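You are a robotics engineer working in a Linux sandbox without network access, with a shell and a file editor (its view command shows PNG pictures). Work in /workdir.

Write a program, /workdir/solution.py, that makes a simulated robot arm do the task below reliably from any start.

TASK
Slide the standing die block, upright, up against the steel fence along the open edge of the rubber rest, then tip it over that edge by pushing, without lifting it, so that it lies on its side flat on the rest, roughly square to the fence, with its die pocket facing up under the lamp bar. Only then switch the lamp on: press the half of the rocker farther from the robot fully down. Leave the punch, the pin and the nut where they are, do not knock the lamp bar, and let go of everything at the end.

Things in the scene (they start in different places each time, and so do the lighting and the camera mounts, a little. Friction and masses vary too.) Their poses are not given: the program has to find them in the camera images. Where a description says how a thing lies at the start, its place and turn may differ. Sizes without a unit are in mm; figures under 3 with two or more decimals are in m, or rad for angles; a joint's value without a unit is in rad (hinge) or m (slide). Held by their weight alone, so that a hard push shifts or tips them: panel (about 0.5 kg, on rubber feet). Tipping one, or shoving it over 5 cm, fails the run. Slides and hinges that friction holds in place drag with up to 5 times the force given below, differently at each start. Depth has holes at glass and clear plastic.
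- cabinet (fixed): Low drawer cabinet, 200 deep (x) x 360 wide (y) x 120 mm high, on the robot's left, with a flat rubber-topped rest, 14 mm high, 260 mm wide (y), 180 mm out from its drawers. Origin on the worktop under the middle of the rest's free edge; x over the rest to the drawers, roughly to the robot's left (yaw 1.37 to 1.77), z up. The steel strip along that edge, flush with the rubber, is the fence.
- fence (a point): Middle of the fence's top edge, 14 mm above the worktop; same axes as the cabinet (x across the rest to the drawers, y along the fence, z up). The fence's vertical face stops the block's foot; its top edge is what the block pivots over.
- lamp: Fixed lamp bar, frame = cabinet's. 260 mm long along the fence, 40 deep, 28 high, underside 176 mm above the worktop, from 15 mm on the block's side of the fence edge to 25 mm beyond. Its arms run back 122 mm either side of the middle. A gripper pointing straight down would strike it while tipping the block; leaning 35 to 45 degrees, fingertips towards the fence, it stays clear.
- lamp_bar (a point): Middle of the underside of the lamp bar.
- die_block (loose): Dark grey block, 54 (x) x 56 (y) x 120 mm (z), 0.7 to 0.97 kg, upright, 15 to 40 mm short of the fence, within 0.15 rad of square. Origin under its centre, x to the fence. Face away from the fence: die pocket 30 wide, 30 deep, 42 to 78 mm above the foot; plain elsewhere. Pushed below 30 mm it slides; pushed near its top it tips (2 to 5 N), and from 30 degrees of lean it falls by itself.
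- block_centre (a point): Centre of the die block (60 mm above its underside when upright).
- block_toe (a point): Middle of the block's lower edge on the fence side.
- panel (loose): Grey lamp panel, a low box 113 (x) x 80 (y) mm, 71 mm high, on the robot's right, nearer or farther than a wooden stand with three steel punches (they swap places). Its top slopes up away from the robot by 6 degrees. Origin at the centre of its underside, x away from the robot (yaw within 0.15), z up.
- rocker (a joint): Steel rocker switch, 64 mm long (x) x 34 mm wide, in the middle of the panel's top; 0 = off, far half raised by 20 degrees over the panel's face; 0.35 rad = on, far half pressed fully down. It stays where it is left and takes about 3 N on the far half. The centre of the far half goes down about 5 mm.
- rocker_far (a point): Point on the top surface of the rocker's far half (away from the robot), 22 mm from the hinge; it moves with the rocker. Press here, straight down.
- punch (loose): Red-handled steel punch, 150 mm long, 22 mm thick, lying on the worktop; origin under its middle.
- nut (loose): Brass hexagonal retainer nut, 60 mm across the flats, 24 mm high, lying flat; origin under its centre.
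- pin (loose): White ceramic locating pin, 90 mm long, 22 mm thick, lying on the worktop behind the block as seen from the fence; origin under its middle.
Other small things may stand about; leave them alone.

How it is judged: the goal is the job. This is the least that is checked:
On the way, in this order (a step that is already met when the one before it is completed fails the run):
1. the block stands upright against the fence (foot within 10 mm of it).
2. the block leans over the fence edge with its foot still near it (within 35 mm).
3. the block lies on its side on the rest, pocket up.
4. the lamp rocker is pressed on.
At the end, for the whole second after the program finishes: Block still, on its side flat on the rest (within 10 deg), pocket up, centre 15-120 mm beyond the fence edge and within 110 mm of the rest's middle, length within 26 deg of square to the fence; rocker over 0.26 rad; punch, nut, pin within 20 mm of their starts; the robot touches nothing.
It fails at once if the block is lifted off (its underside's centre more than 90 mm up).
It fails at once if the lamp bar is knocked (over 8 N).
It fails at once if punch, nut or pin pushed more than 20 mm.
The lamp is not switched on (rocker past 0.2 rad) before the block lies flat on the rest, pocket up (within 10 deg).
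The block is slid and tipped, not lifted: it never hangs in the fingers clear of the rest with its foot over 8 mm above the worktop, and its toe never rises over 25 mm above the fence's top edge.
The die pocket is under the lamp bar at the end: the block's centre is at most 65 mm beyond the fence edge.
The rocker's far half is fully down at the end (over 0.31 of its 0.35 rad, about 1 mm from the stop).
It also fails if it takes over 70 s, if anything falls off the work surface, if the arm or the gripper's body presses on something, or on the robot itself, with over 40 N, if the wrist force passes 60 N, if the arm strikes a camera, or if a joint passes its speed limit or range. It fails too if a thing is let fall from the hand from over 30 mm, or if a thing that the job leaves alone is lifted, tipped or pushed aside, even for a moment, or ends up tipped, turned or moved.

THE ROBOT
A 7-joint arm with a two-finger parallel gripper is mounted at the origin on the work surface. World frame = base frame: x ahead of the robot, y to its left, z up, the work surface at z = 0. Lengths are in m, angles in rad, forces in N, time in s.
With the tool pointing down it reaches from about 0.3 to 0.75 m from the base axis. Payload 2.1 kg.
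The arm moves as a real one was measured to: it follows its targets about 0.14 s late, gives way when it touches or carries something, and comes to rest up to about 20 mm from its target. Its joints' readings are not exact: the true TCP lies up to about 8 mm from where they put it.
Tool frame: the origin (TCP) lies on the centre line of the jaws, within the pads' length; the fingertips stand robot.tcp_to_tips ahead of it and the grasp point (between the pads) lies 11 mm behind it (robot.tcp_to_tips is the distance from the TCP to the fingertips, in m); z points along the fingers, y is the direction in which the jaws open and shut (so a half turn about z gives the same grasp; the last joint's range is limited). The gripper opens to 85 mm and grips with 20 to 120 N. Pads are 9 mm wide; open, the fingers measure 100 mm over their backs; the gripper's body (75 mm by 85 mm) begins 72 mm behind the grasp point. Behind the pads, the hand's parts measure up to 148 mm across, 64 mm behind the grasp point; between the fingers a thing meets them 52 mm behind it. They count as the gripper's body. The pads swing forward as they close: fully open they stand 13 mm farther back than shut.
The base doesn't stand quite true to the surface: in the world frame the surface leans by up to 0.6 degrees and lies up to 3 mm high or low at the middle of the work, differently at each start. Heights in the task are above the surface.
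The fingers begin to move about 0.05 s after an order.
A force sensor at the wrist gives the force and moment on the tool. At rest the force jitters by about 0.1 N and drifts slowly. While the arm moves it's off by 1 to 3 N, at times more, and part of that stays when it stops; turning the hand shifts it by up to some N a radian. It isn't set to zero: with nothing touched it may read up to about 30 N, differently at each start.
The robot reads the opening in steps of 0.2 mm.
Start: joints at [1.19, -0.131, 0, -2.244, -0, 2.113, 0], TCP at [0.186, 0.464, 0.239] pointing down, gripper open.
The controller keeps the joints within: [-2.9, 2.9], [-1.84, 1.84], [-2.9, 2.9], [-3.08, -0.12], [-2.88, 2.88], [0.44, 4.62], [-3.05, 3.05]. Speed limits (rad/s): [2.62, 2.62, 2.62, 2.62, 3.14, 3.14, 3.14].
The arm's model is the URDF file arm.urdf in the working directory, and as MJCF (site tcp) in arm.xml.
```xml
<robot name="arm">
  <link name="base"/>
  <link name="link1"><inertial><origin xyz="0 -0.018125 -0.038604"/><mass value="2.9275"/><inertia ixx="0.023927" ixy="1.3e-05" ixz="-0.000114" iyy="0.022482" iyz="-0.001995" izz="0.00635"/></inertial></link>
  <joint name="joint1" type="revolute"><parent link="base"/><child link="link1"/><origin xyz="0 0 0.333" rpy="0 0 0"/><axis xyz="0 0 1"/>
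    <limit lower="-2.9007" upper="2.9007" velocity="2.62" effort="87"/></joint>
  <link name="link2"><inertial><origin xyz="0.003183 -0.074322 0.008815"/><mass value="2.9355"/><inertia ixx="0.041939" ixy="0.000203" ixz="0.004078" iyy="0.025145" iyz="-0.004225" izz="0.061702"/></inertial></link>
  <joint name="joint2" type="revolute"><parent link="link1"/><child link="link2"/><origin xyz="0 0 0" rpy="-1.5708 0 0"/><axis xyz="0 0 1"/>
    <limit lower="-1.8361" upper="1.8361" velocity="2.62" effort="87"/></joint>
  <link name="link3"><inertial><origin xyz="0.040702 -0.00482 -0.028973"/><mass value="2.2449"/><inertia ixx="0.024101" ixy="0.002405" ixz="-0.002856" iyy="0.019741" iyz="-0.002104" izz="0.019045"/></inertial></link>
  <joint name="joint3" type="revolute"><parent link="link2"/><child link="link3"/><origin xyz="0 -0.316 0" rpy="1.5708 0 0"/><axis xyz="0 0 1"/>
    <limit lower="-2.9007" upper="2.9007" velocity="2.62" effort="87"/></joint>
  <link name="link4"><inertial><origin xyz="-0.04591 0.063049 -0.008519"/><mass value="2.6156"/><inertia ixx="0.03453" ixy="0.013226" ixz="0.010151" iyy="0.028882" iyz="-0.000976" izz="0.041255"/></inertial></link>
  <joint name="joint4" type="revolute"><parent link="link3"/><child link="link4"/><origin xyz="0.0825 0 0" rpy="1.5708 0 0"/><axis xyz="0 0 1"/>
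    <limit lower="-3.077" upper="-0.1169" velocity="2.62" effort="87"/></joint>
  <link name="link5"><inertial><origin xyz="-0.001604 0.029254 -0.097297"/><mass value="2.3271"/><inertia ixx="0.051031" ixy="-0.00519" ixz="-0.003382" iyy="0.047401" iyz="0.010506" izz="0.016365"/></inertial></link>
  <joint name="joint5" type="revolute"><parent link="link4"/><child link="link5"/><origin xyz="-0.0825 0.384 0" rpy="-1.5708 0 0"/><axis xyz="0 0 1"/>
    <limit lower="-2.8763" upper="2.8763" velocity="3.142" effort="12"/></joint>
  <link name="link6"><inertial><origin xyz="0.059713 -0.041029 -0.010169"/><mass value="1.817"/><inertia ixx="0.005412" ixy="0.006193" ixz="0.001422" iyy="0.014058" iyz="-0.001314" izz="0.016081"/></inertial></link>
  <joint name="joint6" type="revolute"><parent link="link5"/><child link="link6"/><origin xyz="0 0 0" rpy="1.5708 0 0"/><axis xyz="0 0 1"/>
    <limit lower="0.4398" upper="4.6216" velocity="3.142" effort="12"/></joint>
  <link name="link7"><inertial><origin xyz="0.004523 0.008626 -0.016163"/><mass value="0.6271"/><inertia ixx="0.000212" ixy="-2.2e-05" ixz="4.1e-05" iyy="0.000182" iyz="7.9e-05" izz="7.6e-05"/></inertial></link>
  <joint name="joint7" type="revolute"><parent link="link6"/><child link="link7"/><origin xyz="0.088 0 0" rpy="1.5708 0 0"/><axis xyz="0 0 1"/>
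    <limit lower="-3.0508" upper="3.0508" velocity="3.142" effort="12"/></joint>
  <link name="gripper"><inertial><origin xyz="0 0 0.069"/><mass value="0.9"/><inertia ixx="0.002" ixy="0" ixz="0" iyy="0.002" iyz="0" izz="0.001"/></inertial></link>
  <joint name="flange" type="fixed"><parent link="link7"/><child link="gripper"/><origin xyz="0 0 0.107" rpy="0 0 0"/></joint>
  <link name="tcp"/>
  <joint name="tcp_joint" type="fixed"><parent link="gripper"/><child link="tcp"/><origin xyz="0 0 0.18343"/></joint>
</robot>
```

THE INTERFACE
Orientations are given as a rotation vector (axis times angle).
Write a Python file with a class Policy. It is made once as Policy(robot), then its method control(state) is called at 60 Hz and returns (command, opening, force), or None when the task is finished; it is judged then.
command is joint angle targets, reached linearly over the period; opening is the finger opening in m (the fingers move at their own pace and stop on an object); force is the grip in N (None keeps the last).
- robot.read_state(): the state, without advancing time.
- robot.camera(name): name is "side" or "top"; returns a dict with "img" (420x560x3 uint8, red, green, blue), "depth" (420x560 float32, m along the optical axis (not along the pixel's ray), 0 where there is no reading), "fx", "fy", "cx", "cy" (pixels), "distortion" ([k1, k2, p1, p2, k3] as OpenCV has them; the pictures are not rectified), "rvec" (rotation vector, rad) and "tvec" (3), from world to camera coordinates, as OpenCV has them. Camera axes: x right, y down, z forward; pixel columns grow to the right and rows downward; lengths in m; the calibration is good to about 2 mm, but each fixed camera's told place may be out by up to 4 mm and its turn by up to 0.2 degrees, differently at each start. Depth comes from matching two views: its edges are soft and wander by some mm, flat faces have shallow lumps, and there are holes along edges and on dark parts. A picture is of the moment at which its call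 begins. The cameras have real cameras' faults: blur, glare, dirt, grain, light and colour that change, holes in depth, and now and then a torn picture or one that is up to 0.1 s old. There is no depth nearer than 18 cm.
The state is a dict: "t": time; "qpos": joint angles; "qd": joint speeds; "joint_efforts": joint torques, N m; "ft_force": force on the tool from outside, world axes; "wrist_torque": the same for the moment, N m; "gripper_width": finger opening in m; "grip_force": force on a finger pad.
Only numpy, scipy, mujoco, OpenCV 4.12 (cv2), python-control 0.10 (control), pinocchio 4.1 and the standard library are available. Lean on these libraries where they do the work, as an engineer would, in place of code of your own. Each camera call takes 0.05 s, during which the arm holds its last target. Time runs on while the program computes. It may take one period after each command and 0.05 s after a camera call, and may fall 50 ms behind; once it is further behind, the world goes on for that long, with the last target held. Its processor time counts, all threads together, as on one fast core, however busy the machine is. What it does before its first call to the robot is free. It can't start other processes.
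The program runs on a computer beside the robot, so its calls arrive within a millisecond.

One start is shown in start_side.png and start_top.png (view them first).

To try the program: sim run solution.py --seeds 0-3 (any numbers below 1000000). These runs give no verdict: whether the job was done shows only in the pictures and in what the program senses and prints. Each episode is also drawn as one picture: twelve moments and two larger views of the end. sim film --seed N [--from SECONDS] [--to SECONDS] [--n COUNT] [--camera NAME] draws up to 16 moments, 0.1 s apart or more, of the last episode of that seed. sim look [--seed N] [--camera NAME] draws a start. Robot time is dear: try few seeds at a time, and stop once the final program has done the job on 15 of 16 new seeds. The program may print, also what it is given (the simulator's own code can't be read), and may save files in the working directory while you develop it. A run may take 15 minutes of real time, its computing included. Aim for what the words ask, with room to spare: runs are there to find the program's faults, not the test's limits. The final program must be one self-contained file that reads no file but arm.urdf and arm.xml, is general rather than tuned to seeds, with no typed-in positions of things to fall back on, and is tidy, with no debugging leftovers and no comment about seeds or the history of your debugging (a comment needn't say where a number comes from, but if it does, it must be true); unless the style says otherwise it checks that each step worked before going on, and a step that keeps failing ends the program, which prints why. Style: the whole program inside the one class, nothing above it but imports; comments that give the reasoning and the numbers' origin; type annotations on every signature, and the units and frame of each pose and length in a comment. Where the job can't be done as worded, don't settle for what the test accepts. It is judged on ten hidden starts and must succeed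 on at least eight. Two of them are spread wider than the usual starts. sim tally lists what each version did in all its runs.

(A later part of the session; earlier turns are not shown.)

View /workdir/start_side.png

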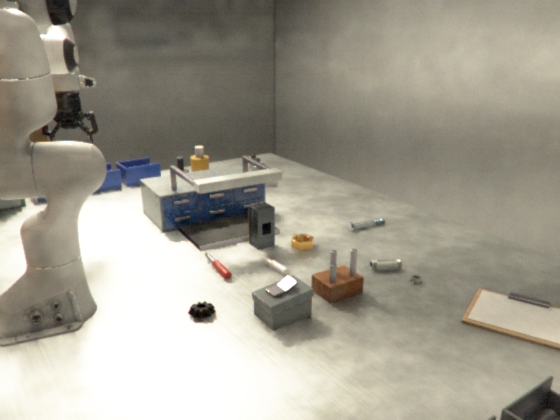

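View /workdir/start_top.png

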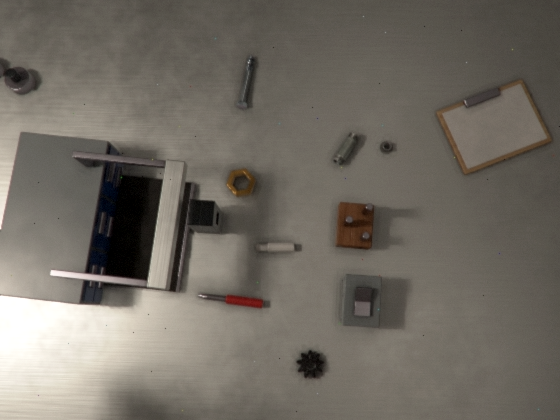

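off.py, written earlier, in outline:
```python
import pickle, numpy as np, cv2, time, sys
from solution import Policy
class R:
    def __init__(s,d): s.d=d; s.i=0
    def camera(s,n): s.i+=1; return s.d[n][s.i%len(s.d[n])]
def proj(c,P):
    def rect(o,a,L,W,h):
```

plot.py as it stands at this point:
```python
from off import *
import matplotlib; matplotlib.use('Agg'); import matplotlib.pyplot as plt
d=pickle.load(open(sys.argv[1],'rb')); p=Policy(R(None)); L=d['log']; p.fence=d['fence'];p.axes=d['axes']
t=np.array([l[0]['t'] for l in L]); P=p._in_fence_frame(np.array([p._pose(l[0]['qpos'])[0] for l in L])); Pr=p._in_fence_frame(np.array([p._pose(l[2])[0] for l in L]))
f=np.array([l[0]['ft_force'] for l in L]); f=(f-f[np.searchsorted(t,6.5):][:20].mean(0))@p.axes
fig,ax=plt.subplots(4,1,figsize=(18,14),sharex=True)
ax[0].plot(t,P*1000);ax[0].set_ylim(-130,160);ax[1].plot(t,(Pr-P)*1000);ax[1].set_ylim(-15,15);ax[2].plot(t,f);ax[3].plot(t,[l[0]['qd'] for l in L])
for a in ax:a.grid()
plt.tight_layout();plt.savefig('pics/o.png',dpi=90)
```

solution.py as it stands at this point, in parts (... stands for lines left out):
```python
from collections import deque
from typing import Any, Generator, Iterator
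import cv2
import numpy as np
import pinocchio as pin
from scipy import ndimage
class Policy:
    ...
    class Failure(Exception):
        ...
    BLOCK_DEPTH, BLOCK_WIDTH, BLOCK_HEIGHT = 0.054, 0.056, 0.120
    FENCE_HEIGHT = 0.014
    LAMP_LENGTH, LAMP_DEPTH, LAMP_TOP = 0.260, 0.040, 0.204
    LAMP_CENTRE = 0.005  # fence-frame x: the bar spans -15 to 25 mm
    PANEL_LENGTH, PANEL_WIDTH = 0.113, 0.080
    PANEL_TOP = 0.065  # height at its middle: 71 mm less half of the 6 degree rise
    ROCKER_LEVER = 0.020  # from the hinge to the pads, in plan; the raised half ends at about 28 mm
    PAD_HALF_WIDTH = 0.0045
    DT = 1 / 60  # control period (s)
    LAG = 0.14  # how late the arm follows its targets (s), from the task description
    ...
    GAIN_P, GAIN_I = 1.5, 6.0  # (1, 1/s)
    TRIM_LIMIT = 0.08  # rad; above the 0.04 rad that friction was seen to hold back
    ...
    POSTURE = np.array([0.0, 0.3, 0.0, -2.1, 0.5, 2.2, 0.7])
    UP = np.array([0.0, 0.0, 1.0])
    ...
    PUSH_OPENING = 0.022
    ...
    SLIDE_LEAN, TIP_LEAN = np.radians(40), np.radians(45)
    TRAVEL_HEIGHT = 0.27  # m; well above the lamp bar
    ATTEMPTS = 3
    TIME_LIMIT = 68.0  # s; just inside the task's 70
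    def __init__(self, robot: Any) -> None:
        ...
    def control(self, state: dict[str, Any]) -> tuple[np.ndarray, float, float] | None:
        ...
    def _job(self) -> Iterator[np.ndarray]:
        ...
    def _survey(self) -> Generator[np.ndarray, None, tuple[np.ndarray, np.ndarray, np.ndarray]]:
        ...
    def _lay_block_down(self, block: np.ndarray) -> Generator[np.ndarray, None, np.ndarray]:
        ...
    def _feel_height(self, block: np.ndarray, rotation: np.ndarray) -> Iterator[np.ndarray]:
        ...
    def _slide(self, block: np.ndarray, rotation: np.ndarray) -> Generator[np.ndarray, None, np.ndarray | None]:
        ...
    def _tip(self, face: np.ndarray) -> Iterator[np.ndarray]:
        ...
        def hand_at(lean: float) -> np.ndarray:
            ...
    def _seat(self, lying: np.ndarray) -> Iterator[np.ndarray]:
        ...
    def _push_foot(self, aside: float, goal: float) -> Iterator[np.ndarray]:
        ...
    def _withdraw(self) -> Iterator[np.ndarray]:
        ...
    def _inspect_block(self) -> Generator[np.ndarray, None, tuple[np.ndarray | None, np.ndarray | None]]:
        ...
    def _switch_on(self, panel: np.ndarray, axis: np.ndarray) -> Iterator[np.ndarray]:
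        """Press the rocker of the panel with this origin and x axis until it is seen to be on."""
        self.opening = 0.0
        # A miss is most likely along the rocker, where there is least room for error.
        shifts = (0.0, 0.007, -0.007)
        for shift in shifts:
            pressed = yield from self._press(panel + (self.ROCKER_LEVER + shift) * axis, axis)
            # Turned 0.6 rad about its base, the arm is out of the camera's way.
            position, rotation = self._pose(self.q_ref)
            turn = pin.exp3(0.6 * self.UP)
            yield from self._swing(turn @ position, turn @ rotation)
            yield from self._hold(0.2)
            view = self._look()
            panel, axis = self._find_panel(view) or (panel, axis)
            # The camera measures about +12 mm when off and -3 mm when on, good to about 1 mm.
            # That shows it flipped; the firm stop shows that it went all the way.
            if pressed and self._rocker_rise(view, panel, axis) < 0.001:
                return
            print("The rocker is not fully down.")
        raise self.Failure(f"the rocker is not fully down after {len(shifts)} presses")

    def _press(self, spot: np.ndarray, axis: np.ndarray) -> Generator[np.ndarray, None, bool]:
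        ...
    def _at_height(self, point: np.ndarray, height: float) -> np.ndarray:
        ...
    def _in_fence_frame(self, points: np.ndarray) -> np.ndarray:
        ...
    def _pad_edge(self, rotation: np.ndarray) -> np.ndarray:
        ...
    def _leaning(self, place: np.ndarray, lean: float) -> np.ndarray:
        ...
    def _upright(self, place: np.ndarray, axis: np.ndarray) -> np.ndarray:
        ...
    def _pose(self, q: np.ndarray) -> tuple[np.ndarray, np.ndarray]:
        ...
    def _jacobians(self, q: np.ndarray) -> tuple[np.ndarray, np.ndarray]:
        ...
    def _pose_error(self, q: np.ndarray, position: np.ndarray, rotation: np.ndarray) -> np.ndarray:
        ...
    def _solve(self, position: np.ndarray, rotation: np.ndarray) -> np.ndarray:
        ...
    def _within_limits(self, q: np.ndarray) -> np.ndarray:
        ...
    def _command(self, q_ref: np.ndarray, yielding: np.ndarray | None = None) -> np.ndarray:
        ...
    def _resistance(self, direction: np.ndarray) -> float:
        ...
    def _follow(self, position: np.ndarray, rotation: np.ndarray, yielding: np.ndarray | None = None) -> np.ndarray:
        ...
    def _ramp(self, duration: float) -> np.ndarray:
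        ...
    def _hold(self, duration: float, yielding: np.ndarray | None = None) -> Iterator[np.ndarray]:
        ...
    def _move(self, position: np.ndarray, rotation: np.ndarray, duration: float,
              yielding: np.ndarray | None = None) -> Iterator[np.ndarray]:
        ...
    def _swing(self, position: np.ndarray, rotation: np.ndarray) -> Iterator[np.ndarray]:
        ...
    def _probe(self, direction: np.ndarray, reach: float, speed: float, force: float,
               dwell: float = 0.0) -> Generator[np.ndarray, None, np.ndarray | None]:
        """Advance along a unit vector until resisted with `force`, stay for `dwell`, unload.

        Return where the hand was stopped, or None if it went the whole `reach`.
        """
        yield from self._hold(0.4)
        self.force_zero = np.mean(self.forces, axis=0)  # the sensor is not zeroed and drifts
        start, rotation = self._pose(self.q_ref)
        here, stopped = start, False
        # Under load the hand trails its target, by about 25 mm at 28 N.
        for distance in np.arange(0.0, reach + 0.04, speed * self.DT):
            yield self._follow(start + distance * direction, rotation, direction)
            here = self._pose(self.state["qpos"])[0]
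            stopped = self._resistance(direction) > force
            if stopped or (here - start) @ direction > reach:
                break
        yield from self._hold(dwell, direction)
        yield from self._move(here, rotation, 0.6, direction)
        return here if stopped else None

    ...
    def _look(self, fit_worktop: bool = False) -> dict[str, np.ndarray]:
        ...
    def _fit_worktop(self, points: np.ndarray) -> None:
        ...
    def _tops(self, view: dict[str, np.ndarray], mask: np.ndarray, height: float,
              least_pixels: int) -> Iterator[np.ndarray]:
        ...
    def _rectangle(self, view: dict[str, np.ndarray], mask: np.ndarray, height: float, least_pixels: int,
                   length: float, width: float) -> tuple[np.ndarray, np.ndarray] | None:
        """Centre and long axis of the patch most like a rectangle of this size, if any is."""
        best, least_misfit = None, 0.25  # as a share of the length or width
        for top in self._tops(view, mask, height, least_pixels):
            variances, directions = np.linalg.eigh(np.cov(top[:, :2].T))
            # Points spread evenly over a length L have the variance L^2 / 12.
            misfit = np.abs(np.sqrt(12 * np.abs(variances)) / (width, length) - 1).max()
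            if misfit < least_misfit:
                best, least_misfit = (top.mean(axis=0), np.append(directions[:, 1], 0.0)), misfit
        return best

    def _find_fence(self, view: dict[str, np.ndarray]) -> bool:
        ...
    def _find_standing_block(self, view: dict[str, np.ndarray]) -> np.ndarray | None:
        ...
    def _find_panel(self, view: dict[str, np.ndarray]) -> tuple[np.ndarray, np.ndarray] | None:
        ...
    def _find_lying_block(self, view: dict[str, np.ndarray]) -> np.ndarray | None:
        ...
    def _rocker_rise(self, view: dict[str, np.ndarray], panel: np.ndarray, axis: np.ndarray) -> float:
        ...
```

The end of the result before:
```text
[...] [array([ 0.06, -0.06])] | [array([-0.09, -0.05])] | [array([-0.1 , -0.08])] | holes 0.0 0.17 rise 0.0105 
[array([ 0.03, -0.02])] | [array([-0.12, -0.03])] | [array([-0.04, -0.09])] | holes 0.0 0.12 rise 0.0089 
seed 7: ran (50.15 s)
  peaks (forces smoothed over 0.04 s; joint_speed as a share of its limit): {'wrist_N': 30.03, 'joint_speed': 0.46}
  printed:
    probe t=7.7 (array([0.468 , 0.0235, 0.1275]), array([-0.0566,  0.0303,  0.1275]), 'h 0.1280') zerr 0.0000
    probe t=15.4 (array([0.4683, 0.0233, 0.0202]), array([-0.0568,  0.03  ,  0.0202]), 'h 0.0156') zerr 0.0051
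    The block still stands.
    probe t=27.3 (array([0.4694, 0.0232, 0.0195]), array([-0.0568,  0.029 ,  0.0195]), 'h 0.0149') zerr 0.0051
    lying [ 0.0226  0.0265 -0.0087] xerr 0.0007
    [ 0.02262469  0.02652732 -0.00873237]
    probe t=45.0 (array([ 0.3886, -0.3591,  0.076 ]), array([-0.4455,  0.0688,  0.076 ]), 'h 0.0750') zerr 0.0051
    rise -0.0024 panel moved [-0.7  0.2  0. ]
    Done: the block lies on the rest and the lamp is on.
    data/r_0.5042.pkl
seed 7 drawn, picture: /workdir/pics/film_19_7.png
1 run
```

```bash
cd /workdir; sed -i 's/about +12 mm when off/about +11 mm when off/; s/least_misfit = None, 0.25 /least_misfit = None, 0.3 /; s/by about 25 mm at 28 N/by about 22 mm at 28 N/' solution.py
cat > mv.py <<'E'
from off import *
import glob
o=[]
for fn in sorted(glob.glob('data/r_*.pkl')):
    d=pickle.load(open(fn,'rb')); sh=[c for t,n,c in d['shots'] if n=='top']
    a,b=[np.median([c['img'].mean(2) for c in x],0)[130:350,150:420] for x in (sh[:7],sh[-7:])]
    a,b=[np.clip(x/(cv2.GaussianBlur(x,(0,0),15)+5)*128,0,255) for x in(a,b)]
    o.append(cv2.resize(np.dstack([a,a,b]).astype(np.uint8),None,fx=1.6,fy=1.6))
cv2.imwrite('pics/o.png',np.vstack([np.hstack(o[:4]),np.hstack(o[4:8])]))
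E
python mv.py; cat solution.py; awk 'length>120' solution.py
```

View /workdir/pics/o.png

```text
from collections import deque
from typing import Any, Generator, Iterator

import cv2
import numpy as np
import pinocchio as pin
from scipy import ndimage


class Policy:
    """Slide the die block to the fence, tip it onto the rest, switch the lamp on.

    The top camera finds the things to some mm; touch then supplies the two
    figures that must be better than that (the block's height and the place of
    its back face) in the arm's own readings.

    Units are m, rad, N and s. Positions are in the world frame unless said
    otherwise, and a "height" is measured from the worktop. The hand's position
    is that of the point midway between its fingertips. The "fence frame" has
    its origin under the middle of the fence, x towards the drawers and y along
    the fence. Steps are generators that yield one joint command per period.
    """

    class Failure(Exception):
        """A step did not work and cannot be tried again."""

    # Sizes from the task description (m).
    BLOCK_DEPTH, BLOCK_WIDTH, BLOCK_HEIGHT = 0.054, 0.056, 0.120
    FENCE_HEIGHT = 0.014
    LAMP_LENGTH, LAMP_DEPTH, LAMP_TOP = 0.260, 0.040, 0.204
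    LAMP_CENTRE = 0.005  # fence-frame x: the bar spans -15 to 25 mm
    PANEL_LENGTH, PANEL_WIDTH = 0.113, 0.080
    PANEL_TOP = 0.065  # height at its middle: 71 mm less half of the 6 degree rise
    ROCKER_LEVER = 0.020  # from the hinge to the pads, in plan; the raised half ends at about 28 mm
    PAD_HALF_WIDTH = 0.0045

    DT = 1 / 60  # control period (s)
    LAG = 0.14  # how late the arm follows its targets (s), from the task description
    # Joint friction leaves the bare arm about 8 mm off its target, so a PI loop on
    # the joint readings is laid over it.
    GAIN_P, GAIN_I = 1.5, 6.0  # (1, 1/s)
    TRIM_LIMIT = 0.08  # rad; above the 0.04 rad that friction was seen to hold back
    # Elbow-up posture (rad) that picks the branch of the inverse kinematics.
    POSTURE = np.array([0.0, 0.3, 0.0, -2.1, 0.5, 2.2, 0.7])
    UP = np.array([0.0, 0.0, 1.0])

    # Two fingertips this far apart (m) square the block as they push it, and are
    # still on its 56 mm face if the hand is 10 mm to one side.
    PUSH_OPENING = 0.022
    # Leans from the vertical (rad). Low down, 40 degrees keeps the wrist above the
    # punch stand; for tipping, 45 degrees gives the most room at the lamp bar.
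    SLIDE_LEAN, TIP_LEAN = np.radians(40), np.radians(45)
    TRAVEL_HEIGHT = 0.27  # m; well above the lamp bar
    ATTEMPTS = 3
    TIME_LIMIT = 68.0  # s; just inside the task's 70

    def __init__(self, robot: Any) -> None:
        self.robot = robot
        self.model = pin.buildModelFromUrdf("arm.urdf")
        tcp = self.model.frames[self.model.getFrameId("tcp")]
        tips = tcp.placement * pin.SE3(np.eye(3), robot.tcp_to_tips * self.UP)
        self.tips = self.model.addFrame(pin.Frame("tips", tcp.parentJoint, tips, pin.OP_FRAME))
        self.data = self.model.createData()
        self.state: dict[str, Any] = {}
        self.forces: deque[np.ndarray] = deque(maxlen=12)  # latest wrist readings, world axes
        self.force_zero = np.zeros(3)  # their value with nothing touched (N)
        self.q_ref = np.zeros(7)  # where the joints should be (rad)
        self.trim = np.zeros(7)  # integral term of the PI loop (rad)
        self.opening = self.PUSH_OPENING
        self.worktop = np.zeros(3)  # the camera's worktop: z = worktop . (x, y, 1)
        self.z_error = 0.0  # z as the arm feels it less z as the camera sees it (m)
        self.x_error = 0.0  # the same for the fence's place along its frame's x (m)
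        self.fence = np.zeros(3)  # origin of the fence frame, z = 0
        self.axes = np.eye(3)  # columns: the fence frame's axes
        self.steps = self._job()

    def control(self, state: dict[str, Any]) -> tuple[np.ndarray, float, float] | None:
        """Return joint targets (rad), finger opening (m) and grip (N), or None at the end."""
        self.state = state
        self.forces.append(np.asarray(state["ft_force"]))
        try:
            if state["t"] > self.TIME_LIMIT:
                raise self.Failure("the time is up")
            return next(self.steps), self.opening, 60.0
        except StopIteration:
            print("Done: the block lies on the rest and the lamp is on.")
        except self.Failure as reason:
            print(f"Stopped: {reason}.")
        return None

    # ---------------------------------------------------------------- the job

    def _job(self) -> Iterator[np.ndarray]:
        self.q_ref = np.array(self.state["qpos"])
        block, panel, panel_axis = yield from self._survey()
        start, rotation = self._pose(self.q_ref)
        yield from self._move(start + 0.13 * self.UP, rotation, 1.0)  # above all that is on the cabinet
        lying = yield from self._lay_block_down(block)
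        yield from self._seat(lying)
        yield from self._switch_on(panel, panel_axis)

    def _survey(self) -> Generator[np.ndarray, None, tuple[np.ndarray, np.ndarray, np.ndarray]]:
        """Set the fence frame; return the block's and the panel's origins and the panel's x axis."""
        for _ in range(self.ATTEMPTS):
            view = self._look(fit_worktop=True)
            missing = "lamp bar"
            if self._find_fence(view):
                block, panel = self._find_standing_block(view), self._find_panel(view)
                if block is not None and panel is not None:
                    return block, *panel
                missing = "block" if block is None else "panel"
            yield from self._hold(0.3)
        raise self.Failure(f"the top camera does not find the {missing}")

    def _lay_block_down(self, block: np.ndarray) -> Generator[np.ndarray, None, np.ndarray]:
        """Slide and tip the block, whose origin is given; return its lying pose (see _find_lying_block)."""
        for attempt in range(self.ATTEMPTS):
            rotation = self._leaning(block, self.SLIDE_LEAN)
            yield from self._swing(self._at_height(block - 0.07 * self.axes[:, 0], self.TRAVEL_HEIGHT), rotation)
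            if attempt == 0:
                yield from self._feel_height(block, rotation)
            face = yield from self._slide(block, rotation)
            if face is not None:
                yield from self._tip(face)
            yield from self._withdraw()
            block, lying = yield from self._inspect_block()
            if lying is not None:
                return lying
            print("The block still stands.")
        raise self.Failure(f"the block still stands after {self.ATTEMPTS} attempts")

    def _feel_height(self, block: np.ndarray, rotation: np.ndarray) -> Iterator[np.ndarray]:
        """Set z_error by touching the middle of the block's top."""
        # Camera and arm together may be 15 mm out in z, too much for a push that must pass
        # between the worktop and 30 mm. Up here the hand is well away from the pin.
        top = self._at_height(block, self.BLOCK_HEIGHT) + self._pad_edge(rotation)
        for _ in range(self.ATTEMPTS):
            yield from self._move(top + 0.028 * self.UP, rotation, 1.4)
            touch = yield from self._probe(-self.UP, 0.053, speed=0.015, force=3.0)
            if touch is not None and abs(touch[2] - top[2]) < 0.024:
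                self.z_error = touch[2] - top[2]
                yield from self._move(touch + 0.015 * self.UP, rotation, 0.6)
                return
        raise self.Failure("the fingers do not meet the block's top where the camera saw it")

    def _slide(self, block: np.ndarray, rotation: np.ndarray) -> Generator[np.ndarray, None, np.ndarray | None]:
        """Slide the block, whose origin is given, to the fence.

        Return the point on the worktop under the middle of its back face, as the
        arm reads it, or None if the block did not stop at the fence.
        """
        ahead, edge = self.axes[:, 0], self._pad_edge(rotation)
        # Down 22 mm behind the back face: clear of it, and short of the pin. Pushing at
        # 19 mm, just above the fence's edge, even the final 14 N cannot tip the block.
        behind = block - (self.BLOCK_DEPTH / 2 + 0.022) * ahead
        yield from self._move(self._at_height(behind, self.BLOCK_HEIGHT + 0.020) - edge, rotation, 1.0)
        yield from self._move(self._at_height(behind, 0.019) - edge, rotation, 1.8)

        # Sliding takes less than the block's weight (9.5 N at most), so 14 N is a stop.
        way = -self._in_fence_frame(behind)[0] - self.BLOCK_DEPTH
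        stop = yield from self._probe(ahead, way + 0.020, speed=0.022, force=14.0)
        here = self._pose(self.q_ref)[0]
        yield from self._move(here - 0.018 * ahead, rotation, 0.6)
        if stop is None:
            print("The block met no fence.")
            return None
        face = stop + edge
        gap = -self._in_fence_frame(face)[0] - self.BLOCK_DEPTH
        if abs(gap) > 0.016:  # more than the errors of camera and arm together
            print(f"The block stopped {gap * 1000:.0f} mm from where the fence was seen.")
            return None
        self.x_error = -gap
        return self._at_height(face, 0.0)

    def _tip(self, face: np.ndarray) -> Iterator[np.ndarray]:
        """Tip the block whose back face rises from the worktop point `face`."""
        rotation = self._leaning(face, self.TIP_LEAN)
        ahead, edge = self.axes[:, 0], self._pad_edge(rotation)
        height = 0.099  # midway between the pocket's upper edge and the block's top

        def hand_at(lean: float) -> np.ndarray:
            """Hand position that stays on one spot of the face as the block leans (rad)."""
            # The front face rides on the fence's edge while the toe slips back on the worktop.
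            toe = self.BLOCK_DEPTH - self.FENCE_HEIGHT * np.tan(lean)
            x = toe + height * np.sin(lean) - self.BLOCK_DEPTH * np.cos(lean)
            z = height * np.cos(lean) + self.BLOCK_DEPTH * np.sin(lean)
            return face + x * ahead + z * self.UP - edge

        yield from self._move(hand_at(0.0) - 0.016 * ahead, rotation, 1.4)
        yield from self._move(hand_at(0.0), rotation, 0.8)
        # The block falls from 30 degrees; 39 leaves 14 mm of travel to spare. Going
        # slowly there adds no speed that would carry it too far onto the rest.
        for share in self._ramp(3.2):
            yield self._follow(hand_at(share * np.radians(39)), rotation)
        yield from self._hold(0.4)

    def _seat(self, lying: np.ndarray) -> Iterator[np.ndarray]:
        """Push the block, lying at this pose, farther onto the rest if it fell short; check the result."""
        # The toe slips back as the block falls, which often leaves the centre only about 20 mm
        # beyond the fence. At 30 mm it lies securely and the pocket still begins under the bar.
        wanted = 0.030
        if lying[0] < wanted - 0.004:
            yield from self._push_foot(lying[1], wanted - self.BLOCK_HEIGHT / 2)
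            _, lying = yield from self._inspect_block()
            if lying is None:
                raise self.Failure("the block stands again")
        beyond, aside, turn = lying
        report = (f"centre {beyond * 1000:.0f} mm beyond the fence and {abs(aside) * 1000:.0f} mm "
                  f"from its middle, {abs(np.degrees(turn)):.0f} degrees off square")
        # The task's limits for a block that is square and has its pocket under the bar.
        if not (0.015 < beyond < 0.065 and abs(aside) < 0.110 and abs(turn) < np.radians(26)):
            raise self.Failure(f"the block lies badly: {report}")
        print(f"The block lies on the rest: {report}.")

    def _push_foot(self, aside: float, goal: float) -> Iterator[np.ndarray]:
        """Push the foot of the lying block, at fence-frame y = `aside`, to x = `goal`."""
        # Lying on the rest at all, the block overhangs the fence by less than half its length.
        start = -self.BLOCK_HEIGHT / 2 - 0.012
        behind = self.fence + self.axes @ (start + self.x_error, aside, 0.0)
        rotation = self._leaning(behind, self.SLIDE_LEAN)
        yield from self._swing(self._at_height(behind - 0.03 * self.axes[:, 0], 0.20), rotation)
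        # At 35 mm the fingers meet the lower half of the foot and pass well over the pin.
        yield from self._move(self._at_height(behind, 0.035) - self._pad_edge(rotation), rotation, 1.8)
        # 25 N is ample for the block's drag on the rubber, and gives up if it is jammed.
        yield from self._probe(self.axes[:, 0], goal - start, speed=0.025, force=25.0)
        yield from self._withdraw()

    def _withdraw(self) -> Iterator[np.ndarray]:
        """Back away from the block and the lamp bar along the fingers, then rise."""
        position, rotation = self._pose(self.q_ref)
        position = position - 0.09 * rotation[:, 2]
        yield from self._move(position, rotation, 1.1)
        position = self._at_height(position - 0.03 * self.axes[:, 0], self.TRAVEL_HEIGHT)
        yield from self._move(position, rotation, 1.1)

    def _inspect_block(self) -> Generator[np.ndarray, None, tuple[np.ndarray | None, np.ndarray | None]]:
        """Return the block's origin if it stands and its pose if it lies; the other is None."""
        # Turned 0.85 rad away from the fence, the arm leaves the top camera a clear view.
        outwards = pin.exp3(-0.85 * self.UP) @ self.fence / np.linalg.norm(self.fence)
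        lookout = self._at_height(0.5 * outwards, self.TRAVEL_HEIGHT)
        yield from self._swing(lookout, self._upright(lookout, outwards))
        for _ in range(self.ATTEMPTS):
            yield from self._hold(0.2)
            view = self._look()
            standing = self._find_standing_block(view)
            if standing is not None:
                return standing, None
            lying = self._find_lying_block(view)
            if lying is not None:
                return None, lying
        raise self.Failure("the block is seen neither standing nor flat on the rest")

    def _switch_on(self, panel: np.ndarray, axis: np.ndarray) -> Iterator[np.ndarray]:
        """Press the rocker of the panel with this origin and x axis until it is seen to be on."""
        self.opening = 0.0
        # A miss is most likely along the rocker, where there is least room for error.
        shifts = (0.0, 0.007, -0.007)
        for shift in shifts:
            pressed = yield from self._press(panel + (self.ROCKER_LEVER + shift) * axis, axis)
            # Turned 0.6 rad about its base, the arm is out of the camera's way.
            position, rotation = self._pose(self.q_ref)
            turn = pin.exp3(0.6 * self.UP)
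            yield from self._swing(turn @ position, turn @ rotation)
            yield from self._hold(0.2)
            view = self._look()
            panel, axis = self._find_panel(view) or (panel, axis)
            # The camera measures about +11 mm when off and -3 mm when on, good to about 1 mm.
            # That shows it flipped; the firm stop shows that it went all the way.
< truncated lines 269-302 >
...  """Hand orientation for pushing at `place`: jaws along the fence, fingertips towards it."""
        down = np.diag([-1.0, 1.0, -1.0])
        # Far out, a roll about the pushing direction draws the wrist towards the base
        # and keeps the elbow bent; both fingertips still meet the block's face.
        roll = np.clip((np.linalg.norm(place[:2]) - 0.66) * 4.0, 0.0, 0.45)
        return self.axes @ pin.exp3(np.array([-roll, 0.0, 0.0])) @ pin.exp3(np.array([0.0, -lean, 0.0])) @ down

    def _upright(self, place: np.ndarray, axis: np.ndarray) -> np.ndarray:
        """Hand orientation for pressing at `place`: pointing down, jaws along the unit vector `axis`."""
        # With one pad behind the other along the rocker, one of them is likelier to be well placed.
        down = np.column_stack([np.cross(axis, self.UP), -axis, -self.UP])
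        # Near the end of the arm's reach the fingers point a little outwards.
        radius = np.linalg.norm(place[:2])
        return pin.exp3(np.clip((radius - 0.70) * 3.0, 0.0, 0.3) * np.cross(place, self.UP) / radius) @ down

    # ----------------------------------------------------------------- motion

    def _pose(self, q: np.ndarray) -> tuple[np.ndarray, np.ndarray]:
        """Position and rotation matrix of the hand at joint angles `q`."""
        pin.framesForwardKinematics(self.model, self.data, q)
        placement = self.data.oMf[self.tips]
        return placement.translation.copy(), placement.rotation.copy()

    def _jacobians(self, q: np.ndarray) -> tuple[np.ndarray, np.ndarray]:
        """The hand's Jacobian (world axes) and its damped inverse."""
        jacobian = pin.computeFrameJacobian(self.model, self.data, q, self.tips, pin.LOCAL_WORLD_ALIGNED)
        return jacobian, jacobian.T @ np.linalg.inv(jacobian @ jacobian.T + 1e-4 * np.eye(6))

    def _pose_error(self, q: np.ndarray, position: np.ndarray, rotation: np.ndarray) -> np.ndarray:
        """Shift and rotation vector (world axes) from the hand at `q` to the given pose."""
        at, turned = self._pose(q)
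        return np.concatenate([position - at, pin.log3(rotation @ turned.T)])

    def _solve(self, position: np.ndarray, rotation: np.ndarray) -> np.ndarray:
        """Joint angles for a hand pose, on the branch of POSTURE."""
        q = self.POSTURE.copy()
        for pull in np.linspace(0.2, 0.0, 40):
            jacobian, inverse = self._jacobians(q)
            step = inverse @ self._pose_error(q, position, rotation)
            step += pull * (np.eye(7) - inverse @ jacobian) @ (self.POSTURE - q)
            q = self._within_limits(q + step / max(1.0, np.abs(step).max() / 0.2))
        if np.linalg.norm(self._pose_error(q, position, rotation)) > 0.005:
            raise self.Failure(f"the arm cannot reach {position.round(3)}")
        return q

    def _within_limits(self, q: np.ndarray) -> np.ndarray:
        return np.clip(q, self.model.lowerPositionLimit + 0.05, self.model.upperPositionLimit - 0.05)

    def _command(self, q_ref: np.ndarray, yielding: np.ndarray | None = None) -> np.ndarray:
        """Joint targets that make the arm follow `q_ref`.

        Along the unit vector `yielding` the error is not integrated, so that the
        arm acts there as a plain spring and a contact force builds up evenly.
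        """
        q = self.state["qpos"]
        error = self.q_ref - q
        if yielding is None:
            to_integrate = error
        elif self._resistance(yielding) > 2.0:
            # Loaded pads stick, and integrating sideways would drag the thing along.
            to_integrate = np.zeros(7)
        else:
            behind = (self._pose(self.q_ref)[0] - self._pose(q)[0]) @ yielding
            to_integrate = error - self._jacobians(q)[1][:, :3] @ yielding * behind
        self.trim = np.clip(self.trim + self.GAIN_I * self.DT * to_integrate, -self.TRIM_LIMIT, self.TRIM_LIMIT)
        lead = self.LAG * (q_ref - self.q_ref) / self.DT
        self.q_ref = q_ref
        return self._within_limits(q_ref + lead + self.GAIN_P * error + self.trim)

    def _resistance(self, direction: np.ndarray) -> float:
        """Force (N) against a unit vector; the least of five readings ignores jitter and bumps."""
        return float(np.min((self.force_zero - np.array(self.forces)[-5:]) @ direction))

    def _follow(self, position: np.ndarray, rotation: np.ndarray, yielding: np.ndarray | None = None) -> np.ndarray:
        """Joint targets for one period's step to a nearby hand pose."""
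        q = self.q_ref
        for _ in range(2):
            q = q + self._jacobians(q)[1] @ self._pose_error(q, position, rotation)
        return self._command(self._within_limits(q), yielding)

    def _ramp(self, duration: float) -> np.ndarray:
        """Minimum-jerk shares from 0 to 1, one per period."""
        u = np.linspace(0.0, 1.0, round(duration / self.DT) + 1)[1:]
        return u**3 * (10 - 15 * u + 6 * u**2)

    def _hold(self, duration: float, yielding: np.ndarray | None = None) -> Iterator[np.ndarray]:
        for _ in range(round(duration / self.DT)):
            yield self._command(self.q_ref, yielding)

    def _move(self, position: np.ndarray, rotation: np.ndarray, duration: float,
              yielding: np.ndarray | None = None) -> Iterator[np.ndarray]:
        """Move the hand to a pose along a straight line."""
        start, turned = self._pose(self.q_ref)
        turn = pin.log3(rotation @ turned.T)
        for share in self._ramp(duration):
            yield self._follow(start + share * (position - start), pin.exp3(share * turn) @ turned, yielding)

    def _swing(self, position: np.ndarray, rotation: np.ndarray) -> Iterator[np.ndarray]:
        """Move the hand to a distant pose in joint space, at up to 1.2 rad/s."""
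        start = self.q_ref
        way = self._solve(position, rotation) - start
        # A minimum-jerk move peaks at 1.875 times its mean speed.
        for share in self._ramp(max(1.4, 1.875 * np.abs(way).max() / 1.2)):
            yield self._command(start + share * way)

    def _probe(self, direction: np.ndarray, reach: float, speed: float, force: float,
               dwell: float = 0.0) -> Generator[np.ndarray, None, np.ndarray | None]:
        """Advance along a unit vector until resisted with `force`, stay for `dwell`, unload.

        Return where the hand was stopped, or None if it went the whole `reach`.
        """
        yield from self._hold(0.4)
        self.force_zero = np.mean(self.forces, axis=0)  # the sensor is not zeroed and drifts
        start, rotation = self._pose(self.q_ref)
        here, stopped = start, False
        # Under load the hand trails its target, by about 22 mm at 28 N.
        for distance in np.arange(0.0, reach + 0.04, speed * self.DT):
            yield self._follow(start + distance * direction, rotation, direction)
            here = self._pose(self.state["qpos"])[0]
            stopped = self._resistance(direction) > force
            if stopped or (here - start) @ direction > reach:
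                break
        yield from self._hold(dwell, direction)
        yield from self._move(here, rotation, 0.6, direction)
        return here if stopped else None

    # ----------------------------------------------------------------- vision

    def _look(self, fit_worktop: bool = False) -> dict[str, np.ndarray]:
        """Per-pixel rays, world points and heights from the top camera; also its position."""
        shots = [self.robot.camera("top") for _ in range(7)]
        # The median over the shots removes grain, torn pictures and passing holes.
        depths = np.sort([shot["depth"] for shot in shots], axis=0)
        count = np.count_nonzero(depths, axis=0)
        depth = np.take_along_axis(depths, (len(shots) - 1 - count // 2)[None], axis=0)[0]
        # Lasting holes take the nearest reading, which puts an edge in the middle of its gap.
        nearest = ndimage.distance_transform_edt(count < 2, return_distances=False, return_indices=True)
        depth = depth[tuple(nearest)]

        shot = shots[0]
        matrix = np.array([[shot["fx"], 0.0, shot["cx"]], [0.0, shot["fy"], shot["cy"]], [0.0, 0.0, 1.0]])
        pixels = np.dstack(np.indices(depth.shape, dtype=np.float32)[::-1])
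        rays = cv2.undistortPoints(pixels.reshape(-1, 1, 2), matrix, np.asarray(shot["distortion"]))
        to_camera = cv2.Rodrigues(np.asarray(shot["rvec"]))[0]
        rays = np.dstack([rays.reshape(pixels.shape), np.ones(depth.shape)]) @ to_camera
        eye = -to_camera.T @ shot["tvec"]
        points = eye + rays * depth[..., None]
        if fit_worktop:
            self._fit_worktop(points[::3, ::3].reshape(-1, 3))
        heights = points[..., 2] - points[..., :2] @ self.worktop[:2] - self.worktop[2]
        return {"eye": eye, "rays": rays, "points": points, "heights": heights}

    def _fit_worktop(self, points: np.ndarray) -> None:
        """Fit the worktop's plane to the low points within the arm's reach."""
        points = points[np.linalg.norm(points[:, :2], axis=1) < 0.85]
        terms = np.column_stack([points[:, :2], np.ones(len(points))])
        self.worktop = np.zeros(3)
        for band in (0.025, 0.010, 0.006, 0.005):
            flat = np.abs(points[:, 2] - terms @ self.worktop) < band
            self.worktop = np.linalg.lstsq(terms[flat], points[flat, 2], rcond=None)[0]

    def _tops(self, view: dict[str, np.ndarray], mask: np.ndarray, height: float,
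              least_pixels: int) -> Iterator[np.ndarray]:
        """Yield the patches of `mask` that are `least_pixels` wide, as points (n, 3) with z = 0.

        Each pixel is put where its ray meets the known `height` of the top face,
        so that soft depth at the edges does not smear the outline.
        """
        kernel = cv2.getStructuringElement(cv2.MORPH_ELLIPSE, (least_pixels, least_pixels))
        count, labels = cv2.connectedComponents(cv2.morphologyEx(mask.astype(np.uint8), cv2.MORPH_OPEN, kernel))
        normal = np.array([-self.worktop[0], -self.worktop[1], 1.0])
        for label in range(1, count):
            rays = view["rays"][labels == label]
            along = (self.worktop[2] + height - normal @ view["eye"]) / (rays @ normal)
            yield (view["eye"] + rays * along[:, None]) * (1.0, 1.0, 0.0)

    def _rectangle(self, view: dict[str, np.ndarray], mask: np.ndarray, height: float, least_pixels: int,
                   length: float, width: float) -> tuple[np.ndarray, np.ndarray] | None:
        """Centre and long axis of the patch most like a rectangle of this size, if any is."""
        best, least_misfit = None, 0.3  # as a share of the length or width
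        for top in self._tops(view, mask, height, least_pixels):
            variances, directions = np.linalg.eigh(np.cov(top[:, :2].T))
            # Points spread evenly over a length L have the variance L^2 / 12.
            misfit = np.abs(np.sqrt(12 * np.abs(variances)) / (width, length) - 1).max()
            if misfit < least_misfit:
                best, least_misfit = (top.mean(axis=0), np.append(directions[:, 1], 0.0)), misfit
        return best

    def _find_fence(self, view: dict[str, np.ndarray]) -> bool:
        """Set the fence frame from the lamp bar, which is far plainer in depth than the fence."""
        mask = np.abs(view["heights"] - self.LAMP_TOP) < 0.018
        # 13 pixels (26 mm) strip off the bar's thin arms.
        bar = self._rectangle(view, mask, self.LAMP_TOP, 13, self.LAMP_LENGTH, self.LAMP_DEPTH)
        if bar is None:
            return False
        ahead = np.cross(bar[1], self.UP)
        ahead *= np.sign(ahead[1])  # the drawers are to the robot's left
        self.axes = np.column_stack([ahead, np.cross(self.UP, ahead), self.UP])
        self.fence = bar[0] - self.LAMP_CENTRE * ahead
        return True

    def _find_standing_block(self, view: dict[str, np.ndarray]) -> np.ndarray | None:
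        """Origin of the block if it stands in front of the fence."""
        local = self._in_fence_frame(view["points"])
        mask = np.abs(view["heights"] - self.BLOCK_HEIGHT) < 0.014
        mask &= (np.abs(local[..., 0] + 0.07) < 0.09) & (np.abs(local[..., 1]) < 0.16)
        top = self._rectangle(view, mask, self.BLOCK_HEIGHT, 7, self.BLOCK_WIDTH, self.BLOCK_DEPTH)
        return None if top is None else top[0]

    def _find_panel(self, view: dict[str, np.ndarray]) -> tuple[np.ndarray, np.ndarray] | None:
        """Origin and x axis of the panel."""
        # From just under its low end to just over the rocker; the punch stand is lower.
        mask = (view["heights"] > 0.053) & (view["heights"] < 0.100)
        mask &= self._in_fence_frame(view["points"])[..., 0] < -0.12
        top = self._rectangle(view, mask, self.PANEL_TOP, 11, self.PANEL_LENGTH, self.PANEL_WIDTH)
        return None if top is None else (top[0], top[1] * np.sign(top[1][0]))

    def _find_lying_block(self, view: dict[str, np.ndarray]) -> np.ndarray | None:
        """Fence-frame x and y of the centre, and the turn (rad), of a block lying flat on the rest."""
        # The lamp bar hides the block's middle, pocket and all, but one end or both stick
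        # out. A block that was tipped forwards and lies square has its pocket up.
        height = self.FENCE_HEIGHT + self.BLOCK_DEPTH
        local = self._in_fence_frame(view["points"])
        mask = np.abs(view["heights"] - height) < 0.010
        mask &= (np.abs(local[..., 0] - 0.04) < 0.11) & (np.abs(local[..., 1]) < 0.15)
        ends = [self._in_fence_frame(top)[:, :2] for top in self._tops(view, mask, height, 5)]
        # The foot comes first: its edge faces the camera and so is the sharper one.
        for end in sorted(ends, key=lambda points: points[:, 0].mean()):
            turn = np.radians((cv2.minAreaRect(end.astype(np.float32))[2] + 45) % 90 - 45)
            along, across = np.array([np.cos(turn), np.sin(turn)]), np.array([-np.sin(turn), np.cos(turn)])
            if abs(np.ptp(end @ across) - self.BLOCK_WIDTH) > 0.016:
                continue
            if end[:, 0].mean() < 0.03:
                middle = np.min(end @ along) + self.BLOCK_HEIGHT / 2
            else:
                middle = np.max(end @ along) - self.BLOCK_HEIGHT / 2
            x, y = middle * along + np.mean(end @ across) * across
            return np.array([x, y, turn])
        return None

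    def _rocker_rise(self, view: dict[str, np.ndarray], panel: np.ndarray, axis: np.ndarray) -> float:
        """How far the rocker's far half stands above its near half (m), 20 mm either side of the hinge."""
        offsets = view["points"] - panel
        along, across = offsets @ axis, offsets @ np.cross(self.UP, axis)
        strip = (np.abs(across) < 0.011) & (view["heights"] > 0.05)
        far, near = (view["heights"][strip & (np.abs(along - x) < 0.006)] for x in (0.019, -0.021))
        return float(np.median(far) - np.median(near)) if far.size and near.size else np.inf
```

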